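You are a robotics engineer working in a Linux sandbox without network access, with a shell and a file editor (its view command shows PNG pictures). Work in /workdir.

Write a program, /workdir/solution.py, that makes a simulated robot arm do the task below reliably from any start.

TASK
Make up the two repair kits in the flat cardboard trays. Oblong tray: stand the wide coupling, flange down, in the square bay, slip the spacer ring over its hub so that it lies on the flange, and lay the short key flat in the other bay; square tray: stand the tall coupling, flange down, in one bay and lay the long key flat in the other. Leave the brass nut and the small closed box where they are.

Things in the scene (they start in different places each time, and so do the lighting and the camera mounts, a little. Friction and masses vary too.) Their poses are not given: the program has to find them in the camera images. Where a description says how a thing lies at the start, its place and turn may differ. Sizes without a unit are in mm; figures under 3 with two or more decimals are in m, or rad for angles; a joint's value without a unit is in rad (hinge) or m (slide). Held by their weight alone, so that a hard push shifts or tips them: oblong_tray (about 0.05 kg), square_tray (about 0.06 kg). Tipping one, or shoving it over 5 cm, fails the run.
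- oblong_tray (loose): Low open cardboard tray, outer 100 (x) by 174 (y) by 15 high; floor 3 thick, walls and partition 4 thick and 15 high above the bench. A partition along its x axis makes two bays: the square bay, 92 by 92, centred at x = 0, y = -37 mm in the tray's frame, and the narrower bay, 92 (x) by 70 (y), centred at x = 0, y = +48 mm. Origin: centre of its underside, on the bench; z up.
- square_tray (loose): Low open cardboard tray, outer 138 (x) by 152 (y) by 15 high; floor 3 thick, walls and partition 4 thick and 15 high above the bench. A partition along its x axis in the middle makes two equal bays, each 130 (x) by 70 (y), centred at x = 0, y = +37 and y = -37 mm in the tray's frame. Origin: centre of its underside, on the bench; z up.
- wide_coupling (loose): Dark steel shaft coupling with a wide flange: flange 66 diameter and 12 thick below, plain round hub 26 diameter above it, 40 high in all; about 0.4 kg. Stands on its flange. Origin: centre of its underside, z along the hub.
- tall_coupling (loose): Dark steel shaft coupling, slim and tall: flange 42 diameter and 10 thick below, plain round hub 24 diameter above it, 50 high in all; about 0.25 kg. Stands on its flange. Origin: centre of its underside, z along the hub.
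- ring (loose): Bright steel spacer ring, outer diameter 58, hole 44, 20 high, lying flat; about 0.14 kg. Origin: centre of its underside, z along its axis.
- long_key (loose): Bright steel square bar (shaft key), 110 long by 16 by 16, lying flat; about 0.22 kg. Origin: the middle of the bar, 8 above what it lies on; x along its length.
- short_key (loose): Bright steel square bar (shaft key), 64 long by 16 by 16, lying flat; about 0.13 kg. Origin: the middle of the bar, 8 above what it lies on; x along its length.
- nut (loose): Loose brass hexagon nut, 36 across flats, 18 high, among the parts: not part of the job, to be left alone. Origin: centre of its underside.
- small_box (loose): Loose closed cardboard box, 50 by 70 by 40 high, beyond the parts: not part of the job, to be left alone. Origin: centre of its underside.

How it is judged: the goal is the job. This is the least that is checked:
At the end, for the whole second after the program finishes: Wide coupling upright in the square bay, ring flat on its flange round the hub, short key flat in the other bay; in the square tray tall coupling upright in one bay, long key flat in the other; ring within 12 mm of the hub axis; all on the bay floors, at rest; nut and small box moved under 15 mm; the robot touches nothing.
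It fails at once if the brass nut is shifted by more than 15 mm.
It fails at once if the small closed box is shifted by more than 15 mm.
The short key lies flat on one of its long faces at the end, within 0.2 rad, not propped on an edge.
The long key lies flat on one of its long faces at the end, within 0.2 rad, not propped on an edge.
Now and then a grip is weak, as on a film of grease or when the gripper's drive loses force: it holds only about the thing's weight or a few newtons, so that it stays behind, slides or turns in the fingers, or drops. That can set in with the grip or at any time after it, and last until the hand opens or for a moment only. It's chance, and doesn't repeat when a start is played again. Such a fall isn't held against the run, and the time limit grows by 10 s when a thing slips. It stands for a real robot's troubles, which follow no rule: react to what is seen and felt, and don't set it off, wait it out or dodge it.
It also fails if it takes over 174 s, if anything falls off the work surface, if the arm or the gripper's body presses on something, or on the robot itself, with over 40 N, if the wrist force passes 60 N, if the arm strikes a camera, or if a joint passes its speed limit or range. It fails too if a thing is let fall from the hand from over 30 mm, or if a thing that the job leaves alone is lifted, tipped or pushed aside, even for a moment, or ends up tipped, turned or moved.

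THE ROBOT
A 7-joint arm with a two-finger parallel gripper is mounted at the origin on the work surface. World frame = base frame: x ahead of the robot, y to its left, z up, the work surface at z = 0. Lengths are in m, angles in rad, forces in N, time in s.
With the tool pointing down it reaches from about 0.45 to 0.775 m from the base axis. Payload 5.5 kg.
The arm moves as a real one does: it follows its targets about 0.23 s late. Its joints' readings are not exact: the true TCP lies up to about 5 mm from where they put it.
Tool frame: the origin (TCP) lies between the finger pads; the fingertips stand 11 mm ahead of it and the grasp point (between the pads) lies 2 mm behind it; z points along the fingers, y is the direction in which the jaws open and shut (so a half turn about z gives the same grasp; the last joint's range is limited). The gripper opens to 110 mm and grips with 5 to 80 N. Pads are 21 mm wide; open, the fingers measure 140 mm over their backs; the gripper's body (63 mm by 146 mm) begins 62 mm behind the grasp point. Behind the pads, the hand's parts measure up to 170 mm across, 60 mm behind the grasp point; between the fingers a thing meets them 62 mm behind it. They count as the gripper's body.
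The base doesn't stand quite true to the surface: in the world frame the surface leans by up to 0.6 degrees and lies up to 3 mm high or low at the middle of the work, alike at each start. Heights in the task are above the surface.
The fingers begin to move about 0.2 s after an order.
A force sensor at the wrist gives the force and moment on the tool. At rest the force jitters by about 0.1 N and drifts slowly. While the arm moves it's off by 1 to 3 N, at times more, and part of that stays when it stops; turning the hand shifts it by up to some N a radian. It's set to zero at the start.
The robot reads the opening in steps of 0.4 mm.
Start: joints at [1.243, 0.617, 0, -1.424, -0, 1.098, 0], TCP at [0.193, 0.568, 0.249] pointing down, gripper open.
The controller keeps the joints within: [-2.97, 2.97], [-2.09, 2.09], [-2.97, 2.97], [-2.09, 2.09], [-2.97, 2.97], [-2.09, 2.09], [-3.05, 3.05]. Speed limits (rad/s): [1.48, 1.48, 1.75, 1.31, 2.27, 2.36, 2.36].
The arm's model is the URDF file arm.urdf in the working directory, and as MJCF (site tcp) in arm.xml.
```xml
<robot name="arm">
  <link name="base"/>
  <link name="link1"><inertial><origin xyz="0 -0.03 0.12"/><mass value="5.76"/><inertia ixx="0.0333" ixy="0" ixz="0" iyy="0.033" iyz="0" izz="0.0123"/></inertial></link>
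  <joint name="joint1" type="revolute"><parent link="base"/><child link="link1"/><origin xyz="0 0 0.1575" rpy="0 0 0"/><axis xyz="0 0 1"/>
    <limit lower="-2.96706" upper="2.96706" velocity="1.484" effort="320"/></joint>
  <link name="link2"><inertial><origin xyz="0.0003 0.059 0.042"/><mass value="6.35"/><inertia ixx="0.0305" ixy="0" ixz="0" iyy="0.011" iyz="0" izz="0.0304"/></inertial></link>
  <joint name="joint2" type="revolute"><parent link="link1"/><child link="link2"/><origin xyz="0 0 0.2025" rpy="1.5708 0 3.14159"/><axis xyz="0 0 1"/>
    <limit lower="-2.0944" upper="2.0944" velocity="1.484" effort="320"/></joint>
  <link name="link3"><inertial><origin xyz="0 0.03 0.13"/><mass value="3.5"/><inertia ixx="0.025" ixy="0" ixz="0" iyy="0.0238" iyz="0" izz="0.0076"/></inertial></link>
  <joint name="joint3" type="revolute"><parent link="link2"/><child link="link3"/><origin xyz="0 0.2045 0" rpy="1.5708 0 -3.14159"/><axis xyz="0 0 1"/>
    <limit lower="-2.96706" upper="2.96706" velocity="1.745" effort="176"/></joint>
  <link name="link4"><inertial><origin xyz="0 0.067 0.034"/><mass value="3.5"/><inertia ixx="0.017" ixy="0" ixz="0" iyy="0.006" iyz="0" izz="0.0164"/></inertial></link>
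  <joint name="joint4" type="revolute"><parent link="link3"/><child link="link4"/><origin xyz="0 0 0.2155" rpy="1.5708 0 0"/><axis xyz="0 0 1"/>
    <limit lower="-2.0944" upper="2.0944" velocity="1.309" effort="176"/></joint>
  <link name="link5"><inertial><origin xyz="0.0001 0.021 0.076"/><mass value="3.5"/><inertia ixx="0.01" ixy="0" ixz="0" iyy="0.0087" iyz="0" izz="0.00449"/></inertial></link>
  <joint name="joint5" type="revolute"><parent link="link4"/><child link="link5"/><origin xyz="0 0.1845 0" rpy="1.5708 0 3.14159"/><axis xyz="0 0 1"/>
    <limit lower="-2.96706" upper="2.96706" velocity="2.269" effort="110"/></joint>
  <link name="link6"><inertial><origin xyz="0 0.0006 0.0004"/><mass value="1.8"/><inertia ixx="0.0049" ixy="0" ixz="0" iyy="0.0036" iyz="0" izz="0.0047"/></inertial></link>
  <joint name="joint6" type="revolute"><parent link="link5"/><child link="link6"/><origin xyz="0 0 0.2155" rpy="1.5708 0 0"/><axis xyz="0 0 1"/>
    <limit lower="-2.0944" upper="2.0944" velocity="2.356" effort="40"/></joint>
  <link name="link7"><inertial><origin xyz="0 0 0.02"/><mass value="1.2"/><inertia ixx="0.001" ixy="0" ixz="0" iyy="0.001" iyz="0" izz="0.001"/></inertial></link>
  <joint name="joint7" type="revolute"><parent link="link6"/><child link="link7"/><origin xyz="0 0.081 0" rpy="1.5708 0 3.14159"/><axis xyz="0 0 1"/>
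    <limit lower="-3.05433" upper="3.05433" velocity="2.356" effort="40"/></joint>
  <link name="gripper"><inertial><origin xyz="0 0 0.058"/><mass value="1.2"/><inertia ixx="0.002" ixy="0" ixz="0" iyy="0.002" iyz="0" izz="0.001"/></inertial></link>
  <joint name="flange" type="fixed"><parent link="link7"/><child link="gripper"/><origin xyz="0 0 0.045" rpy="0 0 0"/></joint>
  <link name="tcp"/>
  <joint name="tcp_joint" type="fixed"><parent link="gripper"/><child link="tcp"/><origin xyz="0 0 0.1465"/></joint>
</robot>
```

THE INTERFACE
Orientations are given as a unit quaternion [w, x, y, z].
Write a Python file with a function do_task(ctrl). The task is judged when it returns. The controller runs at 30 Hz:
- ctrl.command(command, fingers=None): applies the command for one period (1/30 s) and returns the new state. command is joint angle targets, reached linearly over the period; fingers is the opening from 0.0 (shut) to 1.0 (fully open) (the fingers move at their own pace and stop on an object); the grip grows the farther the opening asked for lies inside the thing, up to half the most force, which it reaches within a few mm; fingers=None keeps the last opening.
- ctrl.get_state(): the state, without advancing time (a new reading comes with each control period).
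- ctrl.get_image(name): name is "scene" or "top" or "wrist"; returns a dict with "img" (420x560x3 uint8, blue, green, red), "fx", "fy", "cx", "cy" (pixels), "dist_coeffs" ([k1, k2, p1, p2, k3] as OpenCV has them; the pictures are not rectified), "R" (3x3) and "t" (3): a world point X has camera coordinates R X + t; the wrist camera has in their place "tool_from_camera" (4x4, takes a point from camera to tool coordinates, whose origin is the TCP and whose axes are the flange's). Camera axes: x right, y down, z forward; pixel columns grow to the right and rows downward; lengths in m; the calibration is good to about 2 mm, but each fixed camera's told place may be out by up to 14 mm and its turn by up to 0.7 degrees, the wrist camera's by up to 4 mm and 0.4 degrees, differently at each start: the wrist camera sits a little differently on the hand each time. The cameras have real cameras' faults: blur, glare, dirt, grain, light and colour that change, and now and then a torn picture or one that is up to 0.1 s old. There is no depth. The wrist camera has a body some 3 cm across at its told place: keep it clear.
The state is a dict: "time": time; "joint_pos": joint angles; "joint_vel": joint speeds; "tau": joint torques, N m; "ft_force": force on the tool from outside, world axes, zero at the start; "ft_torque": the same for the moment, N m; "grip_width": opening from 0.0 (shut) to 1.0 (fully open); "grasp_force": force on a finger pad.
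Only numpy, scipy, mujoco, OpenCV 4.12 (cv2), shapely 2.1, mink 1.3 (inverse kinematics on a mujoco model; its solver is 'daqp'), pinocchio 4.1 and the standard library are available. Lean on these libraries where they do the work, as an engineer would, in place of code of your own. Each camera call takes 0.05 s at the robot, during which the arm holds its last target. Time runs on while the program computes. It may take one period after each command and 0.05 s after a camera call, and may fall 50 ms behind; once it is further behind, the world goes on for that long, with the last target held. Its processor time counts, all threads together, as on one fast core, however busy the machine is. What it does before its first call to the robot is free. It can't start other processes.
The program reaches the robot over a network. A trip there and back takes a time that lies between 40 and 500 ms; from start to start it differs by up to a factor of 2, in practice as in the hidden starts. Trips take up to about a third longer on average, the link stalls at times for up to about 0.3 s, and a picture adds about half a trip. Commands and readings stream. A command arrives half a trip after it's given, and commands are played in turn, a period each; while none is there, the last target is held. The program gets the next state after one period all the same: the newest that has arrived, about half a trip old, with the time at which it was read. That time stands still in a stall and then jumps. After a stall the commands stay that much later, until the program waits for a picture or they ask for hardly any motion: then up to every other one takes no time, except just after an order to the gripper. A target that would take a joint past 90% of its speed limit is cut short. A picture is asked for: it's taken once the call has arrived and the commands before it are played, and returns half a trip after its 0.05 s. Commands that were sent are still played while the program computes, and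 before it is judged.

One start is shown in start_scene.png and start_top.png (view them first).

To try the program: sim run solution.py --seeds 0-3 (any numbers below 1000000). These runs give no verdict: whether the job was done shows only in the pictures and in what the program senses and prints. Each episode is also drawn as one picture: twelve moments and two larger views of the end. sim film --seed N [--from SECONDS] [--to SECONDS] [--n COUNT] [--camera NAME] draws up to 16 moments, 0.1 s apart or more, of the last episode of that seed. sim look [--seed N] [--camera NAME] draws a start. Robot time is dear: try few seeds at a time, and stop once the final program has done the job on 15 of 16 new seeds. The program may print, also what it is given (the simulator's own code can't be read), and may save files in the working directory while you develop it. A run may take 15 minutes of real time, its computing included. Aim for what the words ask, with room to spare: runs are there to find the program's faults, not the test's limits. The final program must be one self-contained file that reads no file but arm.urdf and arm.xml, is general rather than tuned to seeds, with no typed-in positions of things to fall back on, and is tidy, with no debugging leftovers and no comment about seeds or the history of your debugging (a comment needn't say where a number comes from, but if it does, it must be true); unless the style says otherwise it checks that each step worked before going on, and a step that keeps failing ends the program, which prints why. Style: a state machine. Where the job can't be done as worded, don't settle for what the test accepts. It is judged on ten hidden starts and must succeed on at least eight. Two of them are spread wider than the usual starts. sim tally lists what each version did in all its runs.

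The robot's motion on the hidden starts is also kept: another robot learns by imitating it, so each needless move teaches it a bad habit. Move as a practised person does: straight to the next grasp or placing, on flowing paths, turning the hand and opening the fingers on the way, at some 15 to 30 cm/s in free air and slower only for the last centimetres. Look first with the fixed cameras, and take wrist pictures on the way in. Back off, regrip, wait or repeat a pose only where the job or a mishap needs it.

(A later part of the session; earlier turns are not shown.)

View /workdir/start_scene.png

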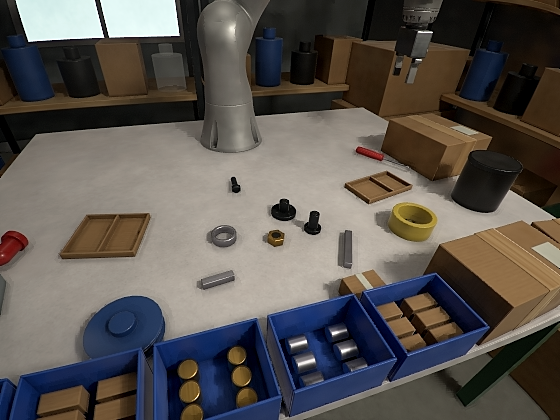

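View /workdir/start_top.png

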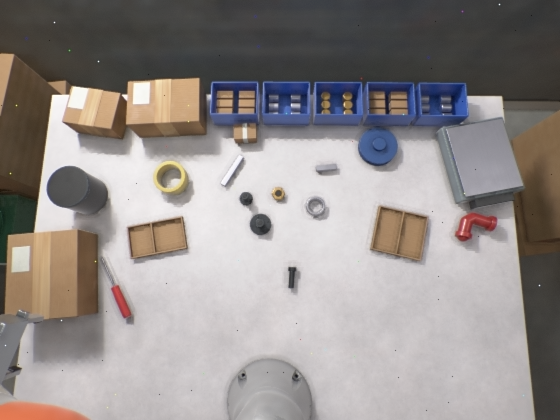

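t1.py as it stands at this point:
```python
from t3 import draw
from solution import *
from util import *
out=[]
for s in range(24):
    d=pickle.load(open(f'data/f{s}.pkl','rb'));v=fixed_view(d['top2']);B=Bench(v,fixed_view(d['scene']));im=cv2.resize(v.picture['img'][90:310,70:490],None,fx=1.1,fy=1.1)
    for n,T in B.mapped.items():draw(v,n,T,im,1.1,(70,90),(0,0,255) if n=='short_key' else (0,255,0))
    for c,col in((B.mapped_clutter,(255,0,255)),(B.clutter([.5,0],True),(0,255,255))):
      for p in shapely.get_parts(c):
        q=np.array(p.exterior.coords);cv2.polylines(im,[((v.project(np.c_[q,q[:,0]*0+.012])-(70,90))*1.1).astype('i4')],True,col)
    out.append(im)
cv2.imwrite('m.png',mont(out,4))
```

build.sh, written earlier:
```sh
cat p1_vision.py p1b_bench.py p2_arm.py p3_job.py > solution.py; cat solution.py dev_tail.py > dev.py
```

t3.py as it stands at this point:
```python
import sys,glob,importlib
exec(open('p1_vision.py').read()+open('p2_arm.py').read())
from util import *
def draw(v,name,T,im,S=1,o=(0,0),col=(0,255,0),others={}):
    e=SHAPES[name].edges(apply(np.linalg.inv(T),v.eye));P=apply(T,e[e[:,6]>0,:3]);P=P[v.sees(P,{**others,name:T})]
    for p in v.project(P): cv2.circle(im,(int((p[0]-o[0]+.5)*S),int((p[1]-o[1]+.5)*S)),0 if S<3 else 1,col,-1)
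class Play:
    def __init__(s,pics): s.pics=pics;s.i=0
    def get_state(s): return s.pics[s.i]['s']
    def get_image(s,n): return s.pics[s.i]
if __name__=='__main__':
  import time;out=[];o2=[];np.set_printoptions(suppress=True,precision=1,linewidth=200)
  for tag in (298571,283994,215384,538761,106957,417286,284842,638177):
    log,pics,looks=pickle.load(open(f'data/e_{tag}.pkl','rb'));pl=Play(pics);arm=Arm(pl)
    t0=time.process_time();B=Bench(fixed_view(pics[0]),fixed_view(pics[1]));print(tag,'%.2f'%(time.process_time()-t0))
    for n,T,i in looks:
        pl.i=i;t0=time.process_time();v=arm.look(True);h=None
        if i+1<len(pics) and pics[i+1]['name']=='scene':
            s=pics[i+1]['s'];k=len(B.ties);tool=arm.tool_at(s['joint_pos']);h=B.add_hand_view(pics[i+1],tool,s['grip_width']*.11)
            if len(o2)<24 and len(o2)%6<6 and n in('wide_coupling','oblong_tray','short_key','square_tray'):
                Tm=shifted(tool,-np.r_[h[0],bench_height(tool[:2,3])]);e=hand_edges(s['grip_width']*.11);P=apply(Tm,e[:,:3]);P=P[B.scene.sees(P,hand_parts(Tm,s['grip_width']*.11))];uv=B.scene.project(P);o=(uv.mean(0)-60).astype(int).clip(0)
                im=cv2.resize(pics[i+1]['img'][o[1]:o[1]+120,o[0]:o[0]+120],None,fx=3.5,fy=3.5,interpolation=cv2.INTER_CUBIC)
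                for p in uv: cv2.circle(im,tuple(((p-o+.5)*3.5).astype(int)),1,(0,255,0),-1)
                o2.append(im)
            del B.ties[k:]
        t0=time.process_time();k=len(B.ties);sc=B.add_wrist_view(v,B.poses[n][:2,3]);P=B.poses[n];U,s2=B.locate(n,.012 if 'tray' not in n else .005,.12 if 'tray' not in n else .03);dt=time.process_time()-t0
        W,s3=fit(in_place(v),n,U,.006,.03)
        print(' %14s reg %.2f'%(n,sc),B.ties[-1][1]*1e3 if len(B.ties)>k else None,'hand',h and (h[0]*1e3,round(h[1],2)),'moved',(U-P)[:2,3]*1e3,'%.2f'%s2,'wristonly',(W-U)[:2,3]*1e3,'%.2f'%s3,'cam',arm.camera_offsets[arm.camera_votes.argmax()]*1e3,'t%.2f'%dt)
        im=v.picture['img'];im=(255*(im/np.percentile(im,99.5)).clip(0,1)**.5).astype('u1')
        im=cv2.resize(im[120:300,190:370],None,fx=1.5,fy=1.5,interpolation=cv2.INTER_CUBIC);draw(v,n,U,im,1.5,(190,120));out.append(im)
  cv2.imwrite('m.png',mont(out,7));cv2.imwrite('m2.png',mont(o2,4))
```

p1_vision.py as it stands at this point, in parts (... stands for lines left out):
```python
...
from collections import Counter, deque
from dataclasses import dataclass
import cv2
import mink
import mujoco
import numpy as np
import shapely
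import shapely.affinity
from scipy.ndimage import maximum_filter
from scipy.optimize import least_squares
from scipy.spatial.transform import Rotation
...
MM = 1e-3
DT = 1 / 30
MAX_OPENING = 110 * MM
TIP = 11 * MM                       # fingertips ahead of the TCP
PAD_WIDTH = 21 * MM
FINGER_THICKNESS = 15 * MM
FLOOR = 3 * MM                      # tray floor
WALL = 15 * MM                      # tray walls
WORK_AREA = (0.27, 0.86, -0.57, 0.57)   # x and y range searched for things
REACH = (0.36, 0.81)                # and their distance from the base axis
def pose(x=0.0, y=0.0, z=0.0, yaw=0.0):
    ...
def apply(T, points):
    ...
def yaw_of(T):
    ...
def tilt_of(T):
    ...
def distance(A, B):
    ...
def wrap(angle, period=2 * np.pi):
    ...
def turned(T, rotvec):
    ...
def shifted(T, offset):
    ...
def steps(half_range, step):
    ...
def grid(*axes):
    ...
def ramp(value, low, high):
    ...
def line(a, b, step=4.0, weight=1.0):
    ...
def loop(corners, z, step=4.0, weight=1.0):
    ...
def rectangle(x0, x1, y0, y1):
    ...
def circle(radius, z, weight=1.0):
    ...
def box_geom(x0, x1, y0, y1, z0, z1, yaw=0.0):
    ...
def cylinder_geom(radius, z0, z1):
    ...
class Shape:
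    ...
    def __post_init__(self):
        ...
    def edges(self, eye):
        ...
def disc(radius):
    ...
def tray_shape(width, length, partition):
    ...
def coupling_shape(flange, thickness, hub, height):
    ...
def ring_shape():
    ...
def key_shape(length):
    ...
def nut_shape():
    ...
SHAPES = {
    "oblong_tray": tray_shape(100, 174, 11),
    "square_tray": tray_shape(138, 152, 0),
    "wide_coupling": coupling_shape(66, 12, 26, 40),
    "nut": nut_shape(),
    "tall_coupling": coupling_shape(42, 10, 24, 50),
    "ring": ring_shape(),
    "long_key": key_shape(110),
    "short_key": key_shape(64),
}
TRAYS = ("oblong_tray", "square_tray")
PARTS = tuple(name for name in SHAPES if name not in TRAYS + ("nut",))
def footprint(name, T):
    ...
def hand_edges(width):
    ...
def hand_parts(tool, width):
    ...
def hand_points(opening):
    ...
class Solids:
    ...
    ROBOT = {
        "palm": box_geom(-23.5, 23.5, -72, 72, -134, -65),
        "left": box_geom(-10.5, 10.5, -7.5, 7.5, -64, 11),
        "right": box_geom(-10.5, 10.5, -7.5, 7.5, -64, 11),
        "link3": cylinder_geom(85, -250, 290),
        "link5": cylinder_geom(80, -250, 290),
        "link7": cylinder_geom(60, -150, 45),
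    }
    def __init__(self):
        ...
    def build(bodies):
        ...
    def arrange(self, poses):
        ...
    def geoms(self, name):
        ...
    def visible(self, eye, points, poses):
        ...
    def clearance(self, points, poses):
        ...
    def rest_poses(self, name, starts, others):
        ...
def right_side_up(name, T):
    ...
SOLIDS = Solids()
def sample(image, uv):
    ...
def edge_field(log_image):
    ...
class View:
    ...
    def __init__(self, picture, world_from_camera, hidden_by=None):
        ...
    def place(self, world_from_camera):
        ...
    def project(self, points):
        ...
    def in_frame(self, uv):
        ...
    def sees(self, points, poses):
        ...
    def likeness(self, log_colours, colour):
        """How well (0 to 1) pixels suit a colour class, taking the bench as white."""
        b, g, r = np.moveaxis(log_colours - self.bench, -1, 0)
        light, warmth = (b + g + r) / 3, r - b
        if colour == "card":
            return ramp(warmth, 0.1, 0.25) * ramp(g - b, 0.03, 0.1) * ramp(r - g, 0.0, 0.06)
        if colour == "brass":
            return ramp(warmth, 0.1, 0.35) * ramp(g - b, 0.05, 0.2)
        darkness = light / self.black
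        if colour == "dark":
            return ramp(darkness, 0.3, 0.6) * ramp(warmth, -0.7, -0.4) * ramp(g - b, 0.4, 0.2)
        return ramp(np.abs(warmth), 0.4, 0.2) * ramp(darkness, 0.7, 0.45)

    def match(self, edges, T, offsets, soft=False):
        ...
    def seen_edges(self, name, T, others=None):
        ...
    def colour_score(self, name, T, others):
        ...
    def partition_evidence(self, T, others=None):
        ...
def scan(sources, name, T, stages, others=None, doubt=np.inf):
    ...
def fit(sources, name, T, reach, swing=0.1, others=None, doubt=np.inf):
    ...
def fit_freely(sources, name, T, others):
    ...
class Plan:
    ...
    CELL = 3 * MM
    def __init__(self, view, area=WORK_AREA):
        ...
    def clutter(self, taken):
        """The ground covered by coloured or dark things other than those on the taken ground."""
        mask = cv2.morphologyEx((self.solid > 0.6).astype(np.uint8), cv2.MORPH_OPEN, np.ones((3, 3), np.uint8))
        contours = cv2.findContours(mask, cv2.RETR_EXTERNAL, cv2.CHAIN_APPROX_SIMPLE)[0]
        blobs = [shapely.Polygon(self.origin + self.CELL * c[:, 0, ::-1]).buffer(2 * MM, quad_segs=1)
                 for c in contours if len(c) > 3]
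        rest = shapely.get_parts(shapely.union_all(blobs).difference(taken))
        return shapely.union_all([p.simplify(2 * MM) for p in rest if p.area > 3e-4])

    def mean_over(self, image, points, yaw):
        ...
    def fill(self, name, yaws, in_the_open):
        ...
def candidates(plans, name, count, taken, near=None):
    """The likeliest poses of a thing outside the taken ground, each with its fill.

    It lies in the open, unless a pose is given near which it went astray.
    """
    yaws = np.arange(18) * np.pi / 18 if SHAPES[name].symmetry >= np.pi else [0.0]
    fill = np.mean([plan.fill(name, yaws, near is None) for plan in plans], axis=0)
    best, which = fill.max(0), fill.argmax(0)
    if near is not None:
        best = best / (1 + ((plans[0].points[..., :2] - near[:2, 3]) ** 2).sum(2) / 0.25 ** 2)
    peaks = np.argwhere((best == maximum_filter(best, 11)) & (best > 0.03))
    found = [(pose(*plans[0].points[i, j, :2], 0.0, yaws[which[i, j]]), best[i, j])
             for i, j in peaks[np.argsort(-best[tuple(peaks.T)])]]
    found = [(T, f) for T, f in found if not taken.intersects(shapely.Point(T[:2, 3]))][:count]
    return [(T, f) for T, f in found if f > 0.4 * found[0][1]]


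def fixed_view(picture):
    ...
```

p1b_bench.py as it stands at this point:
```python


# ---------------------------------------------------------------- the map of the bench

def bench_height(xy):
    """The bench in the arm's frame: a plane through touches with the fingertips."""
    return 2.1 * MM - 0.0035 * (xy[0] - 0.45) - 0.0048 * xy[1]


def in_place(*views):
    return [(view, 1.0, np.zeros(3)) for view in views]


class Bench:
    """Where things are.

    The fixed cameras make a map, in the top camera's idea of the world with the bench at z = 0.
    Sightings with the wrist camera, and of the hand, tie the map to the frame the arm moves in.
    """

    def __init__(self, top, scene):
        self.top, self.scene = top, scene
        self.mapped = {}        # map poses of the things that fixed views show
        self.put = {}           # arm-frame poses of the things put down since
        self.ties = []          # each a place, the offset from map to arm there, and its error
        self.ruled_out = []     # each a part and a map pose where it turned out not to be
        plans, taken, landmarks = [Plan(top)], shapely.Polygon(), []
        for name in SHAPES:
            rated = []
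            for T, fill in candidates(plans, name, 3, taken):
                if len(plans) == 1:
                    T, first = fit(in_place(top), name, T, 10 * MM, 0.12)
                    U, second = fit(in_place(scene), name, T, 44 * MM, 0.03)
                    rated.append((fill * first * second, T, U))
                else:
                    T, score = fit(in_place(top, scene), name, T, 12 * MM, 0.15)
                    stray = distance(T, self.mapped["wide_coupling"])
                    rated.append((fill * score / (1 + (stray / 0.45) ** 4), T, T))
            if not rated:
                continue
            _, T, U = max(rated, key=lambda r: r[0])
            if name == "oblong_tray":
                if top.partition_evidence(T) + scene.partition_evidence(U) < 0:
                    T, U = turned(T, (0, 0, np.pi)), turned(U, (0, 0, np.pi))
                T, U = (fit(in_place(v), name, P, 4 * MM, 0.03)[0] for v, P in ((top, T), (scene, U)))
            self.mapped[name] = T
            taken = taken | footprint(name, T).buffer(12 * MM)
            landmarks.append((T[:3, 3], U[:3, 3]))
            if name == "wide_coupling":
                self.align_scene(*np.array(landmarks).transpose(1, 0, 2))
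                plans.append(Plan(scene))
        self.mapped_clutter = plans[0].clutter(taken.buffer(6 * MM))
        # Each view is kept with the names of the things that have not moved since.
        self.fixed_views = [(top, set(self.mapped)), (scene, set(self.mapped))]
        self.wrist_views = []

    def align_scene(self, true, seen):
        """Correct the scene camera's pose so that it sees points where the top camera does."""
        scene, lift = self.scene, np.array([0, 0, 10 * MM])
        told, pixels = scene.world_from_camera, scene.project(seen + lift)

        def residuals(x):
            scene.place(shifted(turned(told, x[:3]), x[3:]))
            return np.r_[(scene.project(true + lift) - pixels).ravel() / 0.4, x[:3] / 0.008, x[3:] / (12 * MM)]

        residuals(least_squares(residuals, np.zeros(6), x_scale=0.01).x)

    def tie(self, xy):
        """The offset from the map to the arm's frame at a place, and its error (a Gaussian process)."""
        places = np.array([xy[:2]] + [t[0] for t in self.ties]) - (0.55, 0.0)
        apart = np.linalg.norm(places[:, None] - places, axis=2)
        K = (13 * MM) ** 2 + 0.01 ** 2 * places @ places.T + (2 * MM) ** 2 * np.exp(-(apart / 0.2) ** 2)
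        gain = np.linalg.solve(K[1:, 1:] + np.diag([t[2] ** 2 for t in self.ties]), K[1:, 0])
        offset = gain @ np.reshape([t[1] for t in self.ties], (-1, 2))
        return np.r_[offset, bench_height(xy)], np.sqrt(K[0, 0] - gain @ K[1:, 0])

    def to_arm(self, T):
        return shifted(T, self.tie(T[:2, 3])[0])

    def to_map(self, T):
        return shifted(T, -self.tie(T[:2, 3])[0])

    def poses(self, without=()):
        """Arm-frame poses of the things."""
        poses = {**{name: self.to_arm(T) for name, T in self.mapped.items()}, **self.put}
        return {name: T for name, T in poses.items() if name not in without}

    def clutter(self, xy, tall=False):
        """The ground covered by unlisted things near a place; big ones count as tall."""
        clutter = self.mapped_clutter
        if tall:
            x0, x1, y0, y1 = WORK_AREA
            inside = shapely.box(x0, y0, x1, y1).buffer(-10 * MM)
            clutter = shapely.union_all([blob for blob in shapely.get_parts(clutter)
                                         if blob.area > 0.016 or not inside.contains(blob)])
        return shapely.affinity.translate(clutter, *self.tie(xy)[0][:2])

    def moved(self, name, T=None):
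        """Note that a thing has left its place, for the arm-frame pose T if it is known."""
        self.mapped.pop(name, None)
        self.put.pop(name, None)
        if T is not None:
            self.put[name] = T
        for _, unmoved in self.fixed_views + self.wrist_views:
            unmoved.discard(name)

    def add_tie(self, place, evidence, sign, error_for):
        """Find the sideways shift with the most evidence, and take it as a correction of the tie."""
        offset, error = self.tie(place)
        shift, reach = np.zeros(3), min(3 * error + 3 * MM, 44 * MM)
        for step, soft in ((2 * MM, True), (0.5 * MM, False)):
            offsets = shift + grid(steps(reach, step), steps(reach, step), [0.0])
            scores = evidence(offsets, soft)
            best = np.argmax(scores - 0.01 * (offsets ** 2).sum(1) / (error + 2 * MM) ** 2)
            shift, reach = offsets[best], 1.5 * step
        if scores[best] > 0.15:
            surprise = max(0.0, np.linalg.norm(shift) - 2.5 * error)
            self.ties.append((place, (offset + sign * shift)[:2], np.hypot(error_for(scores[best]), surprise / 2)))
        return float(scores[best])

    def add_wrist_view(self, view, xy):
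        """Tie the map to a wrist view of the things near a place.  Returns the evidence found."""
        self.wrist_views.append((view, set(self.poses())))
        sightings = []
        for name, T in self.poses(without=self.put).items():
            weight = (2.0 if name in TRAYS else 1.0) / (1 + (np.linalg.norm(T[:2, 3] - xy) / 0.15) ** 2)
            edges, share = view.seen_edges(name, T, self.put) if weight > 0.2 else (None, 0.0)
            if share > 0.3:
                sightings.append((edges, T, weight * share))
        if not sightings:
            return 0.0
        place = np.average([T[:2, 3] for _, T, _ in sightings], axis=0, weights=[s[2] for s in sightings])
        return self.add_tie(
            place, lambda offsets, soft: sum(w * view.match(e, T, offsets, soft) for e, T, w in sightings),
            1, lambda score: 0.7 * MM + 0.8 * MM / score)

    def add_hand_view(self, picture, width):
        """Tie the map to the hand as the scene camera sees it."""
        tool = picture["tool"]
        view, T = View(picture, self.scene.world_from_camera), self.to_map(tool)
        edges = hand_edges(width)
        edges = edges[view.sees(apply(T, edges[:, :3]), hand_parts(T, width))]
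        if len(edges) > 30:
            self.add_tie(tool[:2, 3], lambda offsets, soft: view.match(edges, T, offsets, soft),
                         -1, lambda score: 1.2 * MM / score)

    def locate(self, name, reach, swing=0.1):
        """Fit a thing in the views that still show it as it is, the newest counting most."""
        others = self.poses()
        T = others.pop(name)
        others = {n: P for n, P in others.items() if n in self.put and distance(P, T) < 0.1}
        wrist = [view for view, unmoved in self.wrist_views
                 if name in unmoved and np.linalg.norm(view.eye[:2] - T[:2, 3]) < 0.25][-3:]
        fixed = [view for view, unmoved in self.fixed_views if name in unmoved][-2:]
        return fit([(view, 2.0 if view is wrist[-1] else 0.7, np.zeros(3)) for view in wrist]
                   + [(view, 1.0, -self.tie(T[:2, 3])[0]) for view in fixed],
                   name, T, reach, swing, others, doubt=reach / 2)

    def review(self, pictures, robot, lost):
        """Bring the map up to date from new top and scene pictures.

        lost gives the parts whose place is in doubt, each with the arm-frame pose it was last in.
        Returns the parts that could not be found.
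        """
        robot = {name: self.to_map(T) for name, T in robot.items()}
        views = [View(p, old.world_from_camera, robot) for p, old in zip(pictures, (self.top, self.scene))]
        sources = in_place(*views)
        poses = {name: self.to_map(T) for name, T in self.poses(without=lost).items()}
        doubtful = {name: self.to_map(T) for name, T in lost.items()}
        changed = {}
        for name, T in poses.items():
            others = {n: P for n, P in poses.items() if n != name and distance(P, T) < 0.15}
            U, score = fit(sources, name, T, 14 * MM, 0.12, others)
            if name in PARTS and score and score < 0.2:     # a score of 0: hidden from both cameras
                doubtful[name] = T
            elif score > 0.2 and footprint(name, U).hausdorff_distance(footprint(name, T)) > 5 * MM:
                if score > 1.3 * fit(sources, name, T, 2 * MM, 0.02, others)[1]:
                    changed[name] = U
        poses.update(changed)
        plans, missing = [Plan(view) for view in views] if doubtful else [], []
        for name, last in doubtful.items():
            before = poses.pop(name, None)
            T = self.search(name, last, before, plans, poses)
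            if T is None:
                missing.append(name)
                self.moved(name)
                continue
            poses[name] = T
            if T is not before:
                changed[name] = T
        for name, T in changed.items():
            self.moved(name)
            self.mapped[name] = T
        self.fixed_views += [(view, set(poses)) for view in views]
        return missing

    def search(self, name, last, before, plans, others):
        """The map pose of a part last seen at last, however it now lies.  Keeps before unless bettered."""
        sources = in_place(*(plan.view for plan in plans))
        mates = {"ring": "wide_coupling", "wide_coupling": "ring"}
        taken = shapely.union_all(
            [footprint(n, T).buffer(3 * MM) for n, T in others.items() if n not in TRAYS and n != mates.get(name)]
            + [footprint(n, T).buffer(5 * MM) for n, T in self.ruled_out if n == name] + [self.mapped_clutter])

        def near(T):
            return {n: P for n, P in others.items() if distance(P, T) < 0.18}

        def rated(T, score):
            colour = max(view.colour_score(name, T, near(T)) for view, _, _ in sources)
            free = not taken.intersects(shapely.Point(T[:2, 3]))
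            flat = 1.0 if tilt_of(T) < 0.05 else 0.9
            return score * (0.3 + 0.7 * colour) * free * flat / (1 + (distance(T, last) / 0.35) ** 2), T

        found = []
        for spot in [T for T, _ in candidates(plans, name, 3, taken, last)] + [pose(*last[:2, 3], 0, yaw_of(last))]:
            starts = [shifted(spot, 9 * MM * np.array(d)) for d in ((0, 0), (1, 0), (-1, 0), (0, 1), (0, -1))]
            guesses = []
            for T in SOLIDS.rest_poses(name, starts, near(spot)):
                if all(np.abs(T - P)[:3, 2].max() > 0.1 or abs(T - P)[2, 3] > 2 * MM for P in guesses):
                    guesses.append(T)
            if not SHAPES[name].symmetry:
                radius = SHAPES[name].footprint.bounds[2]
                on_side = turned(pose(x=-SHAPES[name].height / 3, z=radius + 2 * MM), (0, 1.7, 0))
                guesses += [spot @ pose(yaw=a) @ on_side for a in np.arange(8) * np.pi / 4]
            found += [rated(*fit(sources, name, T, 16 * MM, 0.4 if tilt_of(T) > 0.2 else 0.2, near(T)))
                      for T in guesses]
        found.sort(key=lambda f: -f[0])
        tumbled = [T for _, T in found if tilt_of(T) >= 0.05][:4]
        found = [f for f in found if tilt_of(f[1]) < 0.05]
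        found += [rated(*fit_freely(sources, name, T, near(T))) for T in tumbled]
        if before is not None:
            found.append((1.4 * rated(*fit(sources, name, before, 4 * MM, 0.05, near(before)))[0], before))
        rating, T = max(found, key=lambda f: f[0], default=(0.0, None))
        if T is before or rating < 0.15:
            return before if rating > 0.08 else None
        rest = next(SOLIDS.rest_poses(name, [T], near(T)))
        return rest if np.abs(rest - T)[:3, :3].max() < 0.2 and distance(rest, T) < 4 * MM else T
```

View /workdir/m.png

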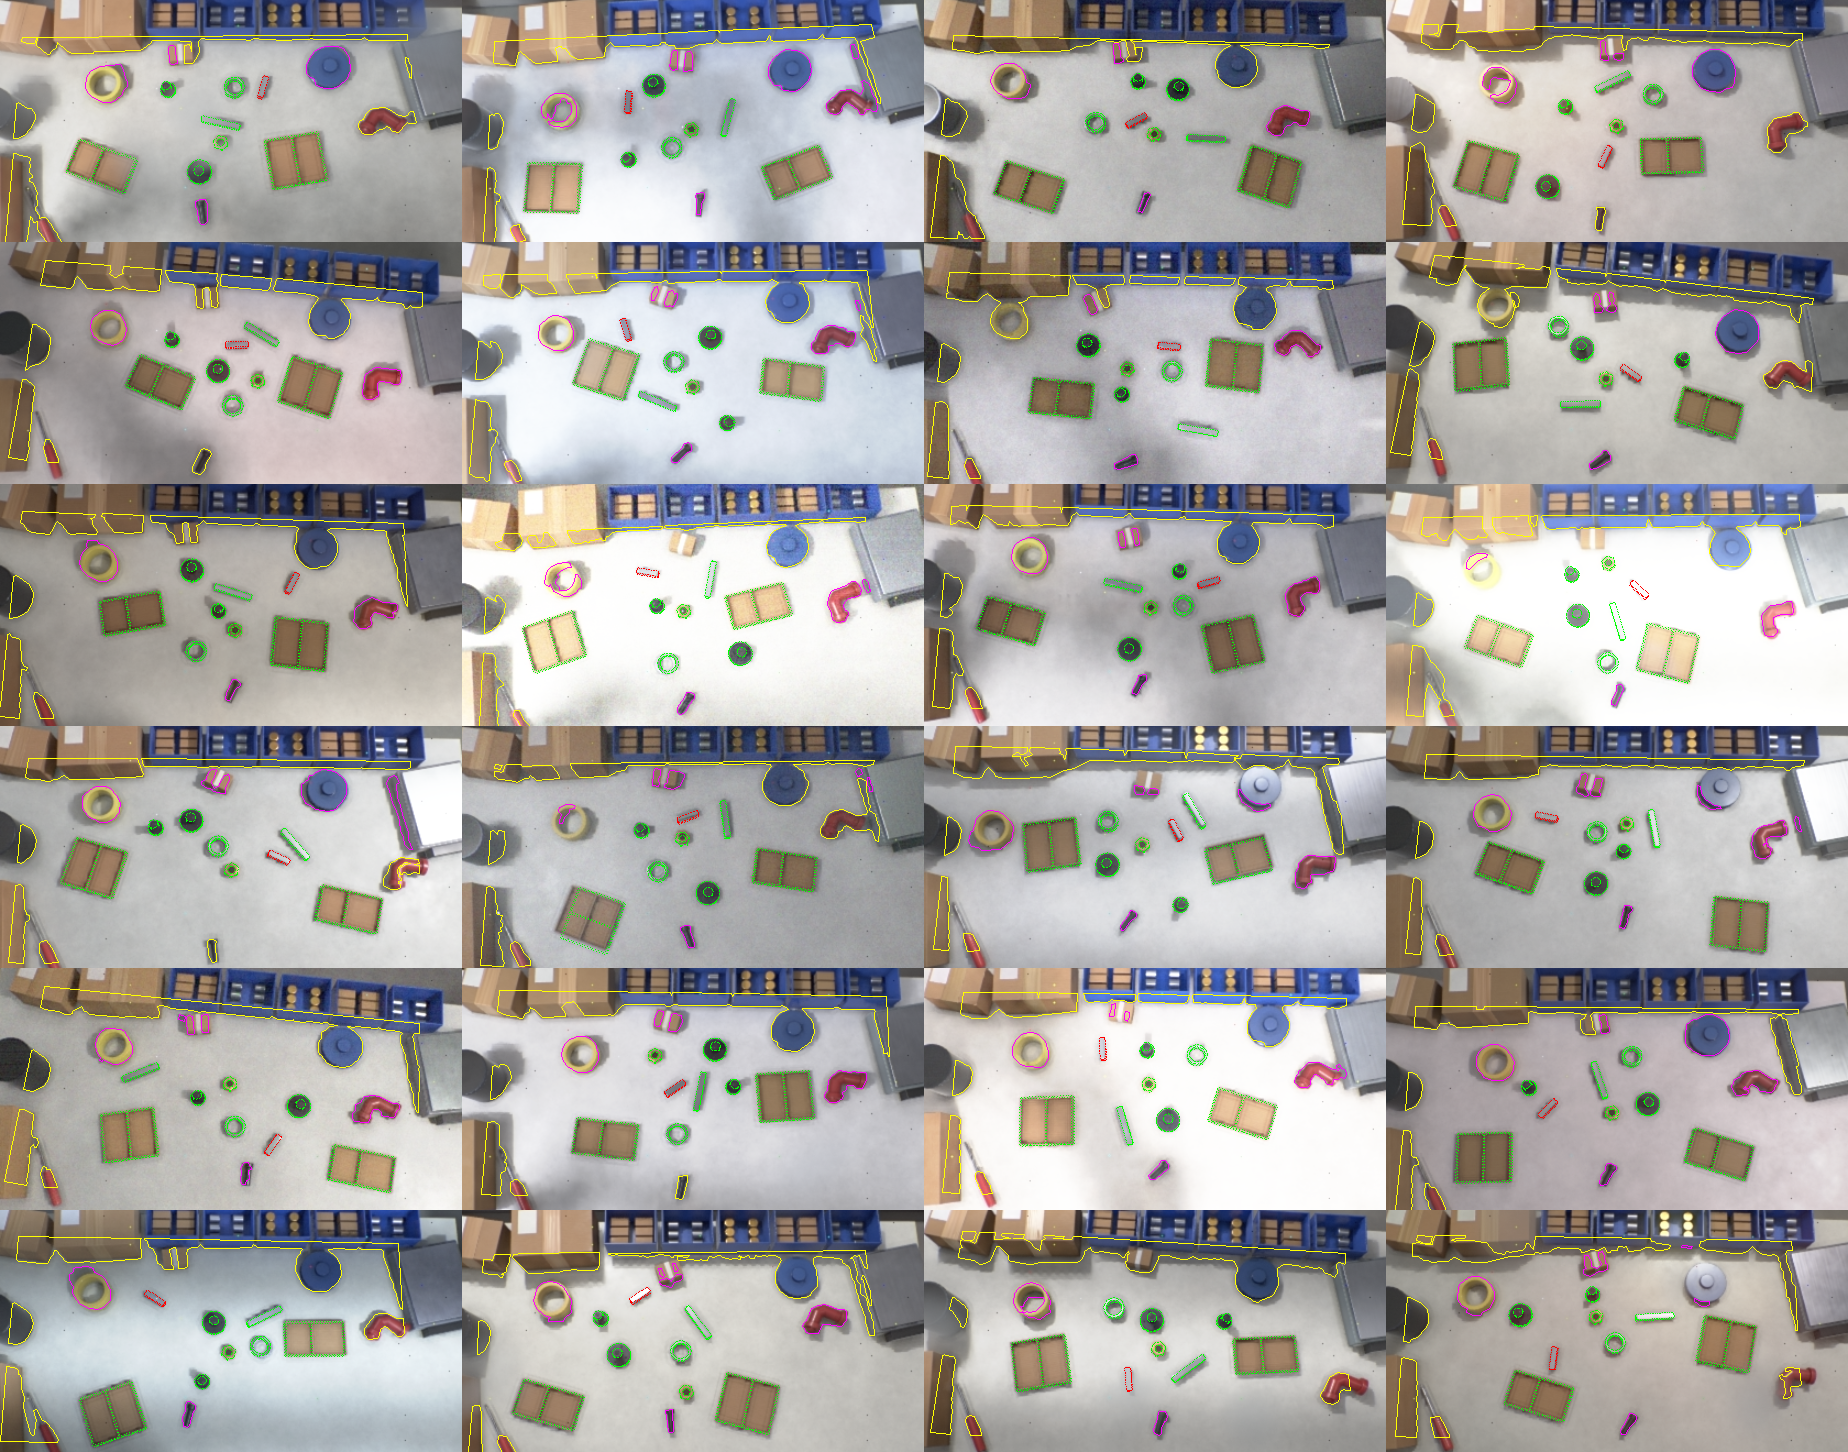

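```bash
cd /workdir; python - <<'E'
def rep(s,a,b):
    assert a in s,a
    return s.replace(a,b)
s=open('p1_vision.py').read()
s=rep(s,"ramp(warmth, 0.1, 0.25) * ramp(g - b, 0.03, 0.1) * ramp(r - g, 0.0, 0.06)","ramp(warmth, 0.06, 0.18) * ramp(g - b, 0.02, 0.07) * ramp(r - g, 0.0, 0.04)")
s=rep(s,'''        mask = cv2.morphologyEx((self.solid > 0.6).astype(np.uint8), cv2.MORPH_OPEN, np.ones((3, 3), np.uint8))
''','''        mask = (self.solid > 0.6) | (np.ptp(self.log - self.view.bench, axis=2) > 0.18)
        mask = cv2.morphologyEx(mask.astype(np.uint8), cv2.MORPH_OPEN, np.ones((3, 3), np.uint8))
''')
s=rep(s,'''    return [(T, f) for T, f in found if f > 0.4 * found[0][1]]''','''    found = [(T, f) for T, f in found if f > 0.4 * found[0][1]]
    if name == "square_tray":       # too nearly square for its fill to tell which way it lies
        found += [(T @ pose(yaw=np.pi / 2), f) for T, f in found]
    return found''')
s=rep(s,"taken.intersects(shapely.Point(T[:2, 3]))][:count]","taken.intersects(shapely.Point(T[:2, 3]))][:count]")
open('p1_vision.py','w').write(s)
s=open('p1b_bench.py').read()
s=rep(s,'''                    T, first = fit(in_place(top), name, T, 10 * MM, 0.12)
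''','''                    T, first = fit(in_place(top), name, T, 14 * MM, 0.15)
''')
s=rep(s,"candidates(plans, name, 3, taken):\n                if len","candidates(plans, name, 2 if name in TRAYS else 3, taken):\n                if len")
open('p1b_bench.py','w').write(s)
E
sh build.sh; time python t1.py
```

View /workdir/m.png

```text

real	0m30.047s
user	0m50.416s
sys	0m0.260s
```

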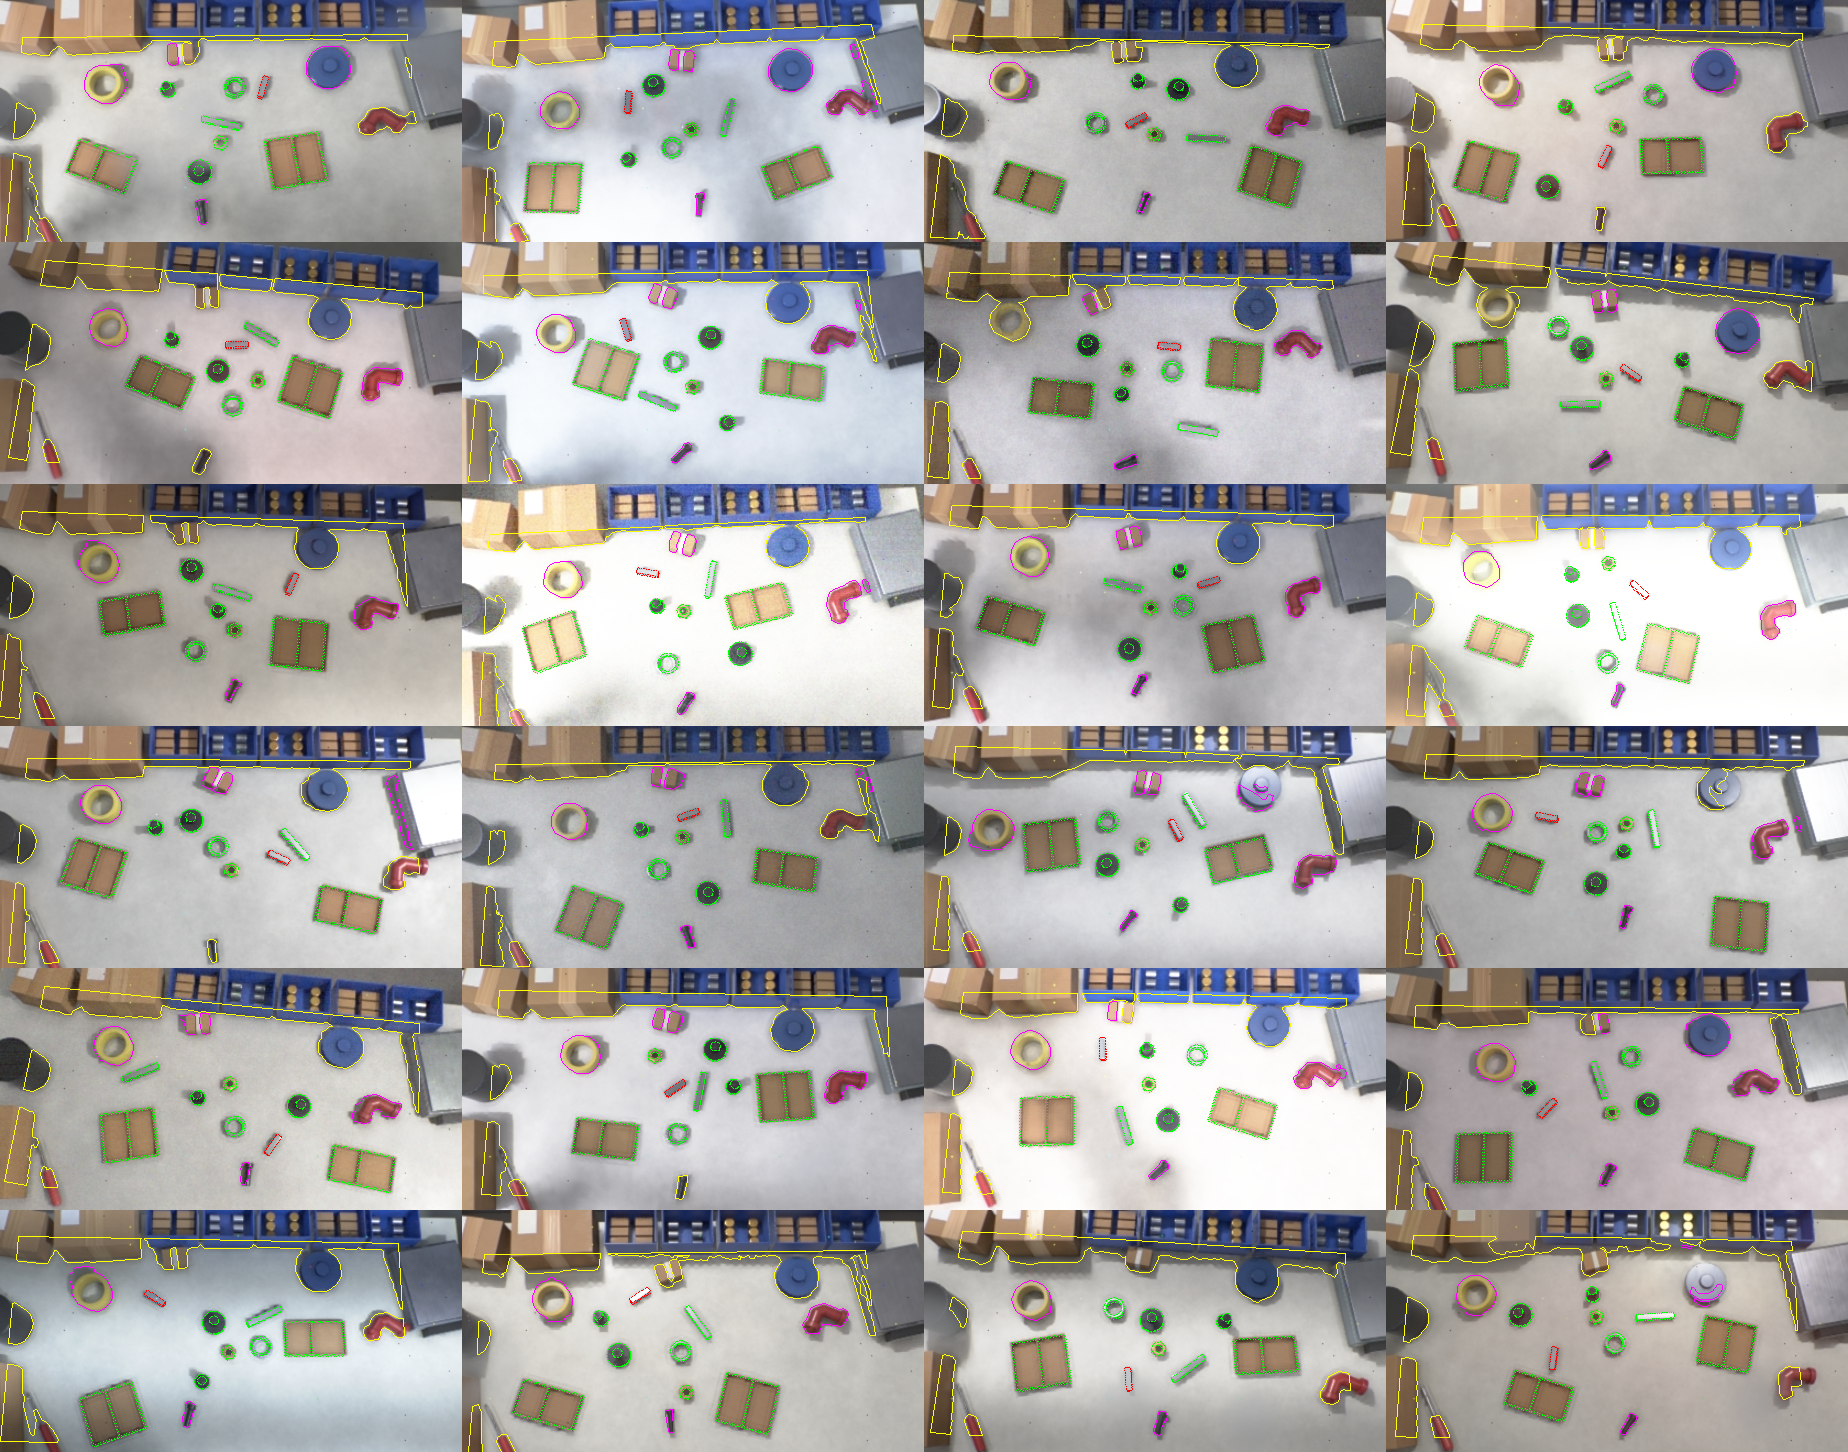

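```bash
cd /workdir; echo "DROPS.update(wide_coupling=('grip',lambda d,z,n:d<.2),ring=('grip',lambda d,z,n:d<.17),tall_coupling=('grip',lambda d,z,n:n>12),short_key=('grip',lambda d,z,n:d<.19),long_key=('grip',lambda d,z,n:d<.17))" > drops.txt; sh build.sh; for s in 12 18; do sim run dev.py --seeds $s; done | grep -v drawn; for s in 13 20; do sim run drop.py --seeds $s; done
```

```text
seed 12: ran (47.83 s, 1.08 s of it while the program computed)
  peaks (forces smoothed over 0.04 s; joint_speed as a share of its limit): {'wrist_N': 25.94, 'joint_speed': 0.7}
  printed:
      0.5 survey None 
     10.0 set_down tall_coupling reg0.36[  3.3 -10.7] loc0.29[ 1.4 -1.4] w23.8 f4 o46 tw-0.0 reg0.57[  3.  -11.5] loc0.39[ 0.  -0.6] grip16 Fz0
     18.6 set_down wide_coupling reg0.21[  4.3 -11.6] loc0.27[ 0.2 -0.2] w25.7 f3 o48 tw-0.0 reg0.59[  6.3 -21.3] loc0.42[ 0.  -0.6] grip14 Fz1
     27.7 set_down long_key reg0.41[  3.5 -15.6] loc0.31[-2.   1.4] w15.9 f20 o38 tw1.0 reg0.50[  4.  -10.4] loc0.32[1.2 0.6] grip13 Fz25
     36.7 set_down ring reg0.16[  3.8 -13. ] loc0.14[ 0.2 -0.8] w57.9 f7 o80 tw-0.5 reg0.33[  5.8 -21.2] loc0.01[ 1.2 -1.8] grip40 Fz0
     44.0 set_down short_key reg0.31[  3.5 -14. ] loc0.28[0.6 0. ] w15.9 f13 o38 tw1.4 reg0.66[  4.3 -19.2] loc0.39[-1.8 -1.2] grip13 Fz0
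     46.3 inspect short_key wide 0.29[ 2.5 -9.  -0.2] tall 0.44[-2.8  4.9  0.2] ring 0.43[ 3.4 -1.2 -0. ] long 0.57[-6.  -0.1 -0.2] shor 0.46[ 3.7 -7.3  0.3]
    Both kits are made up.
    tag 283994
1 run
seed 18: ran (44.97 s, 1.1 s of it while the program computed)
  peaks (forces smoothed over 0.04 s; joint_speed as a share of its limit): {'wrist_N': 6.63, 'joint_speed': 0.61}
  printed:
      0.4 survey None 
     10.6 set_down wide_coupling reg0.47[-3.5 -8.1] loc0.29[-2.  -0.6] w25.3 f40 o48 tw-0.0 reg0.30[ -4.3 -11.3] loc0.34[-1.8 -2.4] grip13 Fz-0
     18.1 set_down ring reg0.23[-4.7 -9.8] loc0.15[0.4 0.4] w56.4 f41 o80 tw0.0 reg0.22[ -3.3 -10.9] loc0.00[0. 0.] grip31 Fz0
     26.4 set_down tall_coupling reg0.32[-2.8 -7.3] loc0.19[-0.6  0. ] w23.1 f40 o46 tw-0.0 reg0.48[-2.6 -7.3] loc0.39[0. 0.] grip17 Fz0
     33.5 set_down long_key reg0.23[-2.6 -7.7] loc0.20[0.  0.6] w15.5 f40 o38 tw0.2 reg0.49[-3.  -5.7] loc0.33[0.6 0. ] grip12 Fz-0
     41.4 set_down short_key reg0.37[-1.8 -4.4] loc0.32[0.4 2. ] w15.5 f40 o38 tw-0.1 reg0.59[ -4.7 -11.4] loc0.33[-1.8 -0.8] grip13 Fz0
     43.5 inspect short_key wide 0.42[-1.8 -3.8 -0.2] tall 0.48[ 3.3 -2.   0.2] ring 0.45[ 1.1 -2.4 -0. ] long 0.54[-1.2 -1.3 -0.2] shor 0.65[-1.8 -3.6  0.3]
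    Both kits are made up.
    tag 215384
1 run
seed 13: ran (89.19 s, 4.82 s of it while the program computed)
  peaks (forces smoothed over 0.04 s; joint_speed as a share of its limit): {'wrist_N': 36.26, 'joint_speed': 0.7}
  printed:
      0.6 survey None 
    DROP tall_coupling
    tall_coupling: it slipped from the fingers or was jammed
      8.3 recover tall_coupling reg0.98[ -9.7 -11.6] loc0.49[0. 0.] w23.1 f40 o46 tw-0.0
     10.6 inspect tall_coupling wide 0.51[-99.  244.7  -3. ] tall 0.37[-276.2  106.7   19.4] tilt1.79 ring 0.21[ 70.  139.4 -12. ] long 0.30[-399.1  232.8   -3. ] shor 0.31[118.6 249.8  -3. ]
    DROP wide_coupling
    wide_coupling: it slipped from the fingers or was jammed
     15.8 recover wide_coupling reg0.96[-10.3 -11.7] loc0.50[ 0.  -0.6] w25.3 f40 o48 tw0.0
     18.0 inspect wide_coupling wide 0.37[-15.   51.8  11.9] tall 0.36[-276.2  106.7   19.4] tilt1.79 ring 0.25[ 14.5 346.3 -26.8] long 0.29[-398.6  233.    -3. ] shor 0.32[118.6 249.8  -3. ]
     25.5 set_down wide_coupling reg1.39[-10.4 -11.6] loc0.33[-0.6  0. ] w25.3 f40 o48 tw0.0 reg1.00[-10.2 -11.5] loc0.50[0.6 0. ] grip16 Fz-0
    DROP short_key
    short_key: it slipped from the fingers or was jammed
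     31.6 recover short_key reg1.09[-11.3 -11.1] loc0.45[-0.6 -0.6] w15.5 f40 o38 tw-1.2
     33.8 inspect short_key wide 0.43[-0.5 -1.2 -0.2] tall 0.24[-276.5  106.8   19.4] tilt1.79 ring 0.15[-20.9 399.  -14.8] long 0.30[-399.1  232.7   -3. ] shor 0.34[21.1 38.7 14.8] tilt0.29
     42.5 set_down short_key reg1.39[-11.4 -12.5] loc0.38[ 0.4 -0.1] w16.6 f38 o38 tw0.0 reg1.19[-11.  -12.1] loc0.52[0.  0.6] grip38 Fz40
    DROP ring
    ring: it slipped from the fingers or was jammed
     49.0 recover ring reg0.98[-10.1 -11.9] loc0.27[-3.4  4.6] w57.1 f40 o80 tw0.3
     51.3 inspect ring wide 0.32[-0.4 -0.  -0.2] tall 0.36[-276.2  106.7   19.4] tilt1.79 ring 0.36[ 3.8 16.7 14.2] tilt0.82 long 0.29[-398.8  233.4   -3. ] shor 0.53[ 1.7 -1.5  0.3]
     59.6 set_down ring reg1.21[-10.4 -11.3] loc0.33[-2.   0.2] w57.5 f40 o80 tw-1.4 reg0.95[-10.4 -11.7] loc0.16[-1.2  0. ] grip40 Fz-0
    tall_coupling: it stayed behind
     65.3 recover tall_coupling reg0.71[-11.  -11.1] loc0.31[ 0.9 -0.3] w23.1 f40 o46 tw-1.4
     68.1 inspect tall_coupling wide 0.43[-2.1 -2.  -0.2] tall 0.37[-277.5  105.    19.4] tilt1.79 ring 0.42[ 3.4 -0.3 -0. ] long 0.31[-399.2  232.6   -3. ] shor 0.54[ 1.8 -1.9  0.3]
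     77.1 set_down tall_coupling reg0.69[-11.5 -10.8] loc0.33[0.9 0.2] w23.1 f40 o46 tw-1.4 reg0.65[-11.   -7.8] loc0.57[0.6 1.2] grip18 Fz-1
    DROP long_key
    long_key: it slipped from the fingers or was jammed
     85.2 recover long_key reg0.83[-11.4 -11.7] loc0.45[1.2 0.6] w15.5 f40 o38 tw0.3
     87.3 inspect long_key wide 0.37[-1.9 -2.4 -0.2] tall 0.36[-2.5 -1.9  0.2] ring 0.43[ 4.1 -0.5 -0. ] long 0.49[-6.5  6.  -0.2] shor 0.52[ 2.4 -2.1  0.3]
    Both kits are made up.
    tag 104618
seed 13 drawn, picture: /workdir/pics/film_52_13.png
1 run
seed 20: ran (61.93 s, 4.03 s of it while the program computed)
  peaks (forces smoothed over 0.04 s; joint_speed as a share of its limit): {'wrist_N': 10.72, 'joint_speed': 0.68}
  printed:
      0.5 survey None 
    DROP tall_coupling
    tall_coupling: it slipped from the fingers or was jammed
      7.7 recover tall_coupling reg0.46[0.9 5. ] loc0.30[1.4 0. ] w23.1 f40 o46 tw0.0
      9.7 inspect tall_coupling wide 0.53[ 47.9 327.4  -3. ] tall 0.42[   1.1 -282.3   -3.1] ring 0.23[ -74.6 -137.2  -12. ] long 0.33[ 123.8 -456.4   -3. ] shor 0.31[118.3 414.2  -3. ]
     17.1 set_down tall_coupling reg0.35[0.9 4.6] loc0.27[ 0.2 -0.6] w23.1 f40 o46 tw0.0 reg0.71[5.8 7.1] loc0.43[0.6 0.6] grip18 Fz0
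    DROP wide_coupling
    wide_coupling: it slipped from the fingers or was jammed
     23.7 recover wide_coupling reg0.39[1.7 4.1] loc0.26[-0.2 -0.2] w25.3 f40 o48 tw0.0
     25.9 inspect wide_coupling wide 0.41[12.1 58.8  9.2] tilt0.28 tall 0.45[ 2.3 -1.2  0.1] ring 0.27[ -9.5 137.9  14.3] long 0.36[ 122.5 -455.9   -3. ] shor 0.42[118.3 414.2  -3. ]
     33.0 set_down wide_coupling reg0.74[-1.7  1.1] loc0.23[-0.6 -0.6] w25.3 f40 o48 tw-0.1 reg0.69[-4.3 -0.3] loc0.36[ 0.6 -1.2] grip16 Fz4
    DROP long_key
    long_key: it slipped from the fingers or was jammed
     39.1 recover long_key reg0.62[-0.9  3.5] loc0.29[2.6 1.2] w15.5 f40 o38 tw-0.9
     41.1 inspect long_key wide 0.44[-4.9 -7.9 -0.2] tall 0.44[ 2.4 -1.5  0.1] ring 0.30[  2.4 194.4 -14.8] long 0.44[ 7.4 -2.6 -0.1] shor 0.30[118.3 414.2  -2.9]
    DROP ring
    ring: it slipped from the fingers or was jammed
     46.2 recover ring reg0.56[-1.5  2.4] loc0.22[-3.4 -1.4] w56.0 f40 o80 tw-0.3
     48.4 inspect ring wide 0.43[-4.8 -8.2 -0.2] tall 0.45[ 1.9 -1.3  0.1] ring 0.39[ 2.2 56.3 -2.3] tilt0.34 long 0.43[ 6.9 -2.4 -0.1] shor 0.44[118.3 414.2  -2.9]
    ring: the fingers closed to 54 mm, not 58 mm
     55.9 inspect ring reg0.71[-4.  -0.8] loc0.19[ 0.2 -1. ] w56.4 f0 o68 tw-0.6 wide 0.45[-4.7 -8.  -0.2] tall 0.44[ 1.8 -1.4  0.1] ring 0.35[ 17.  100.3  -3.1] tilt1.77 long 0.40[ 6.9 -2.9 -0.1] shor 0.41[118.2 414.1  -2.9]
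    Stopped: there is no room to put short_key in its place.
    tag 538761
seed 20 drawn, picture: /workdir/pics/film_53_20.png
1 run
```

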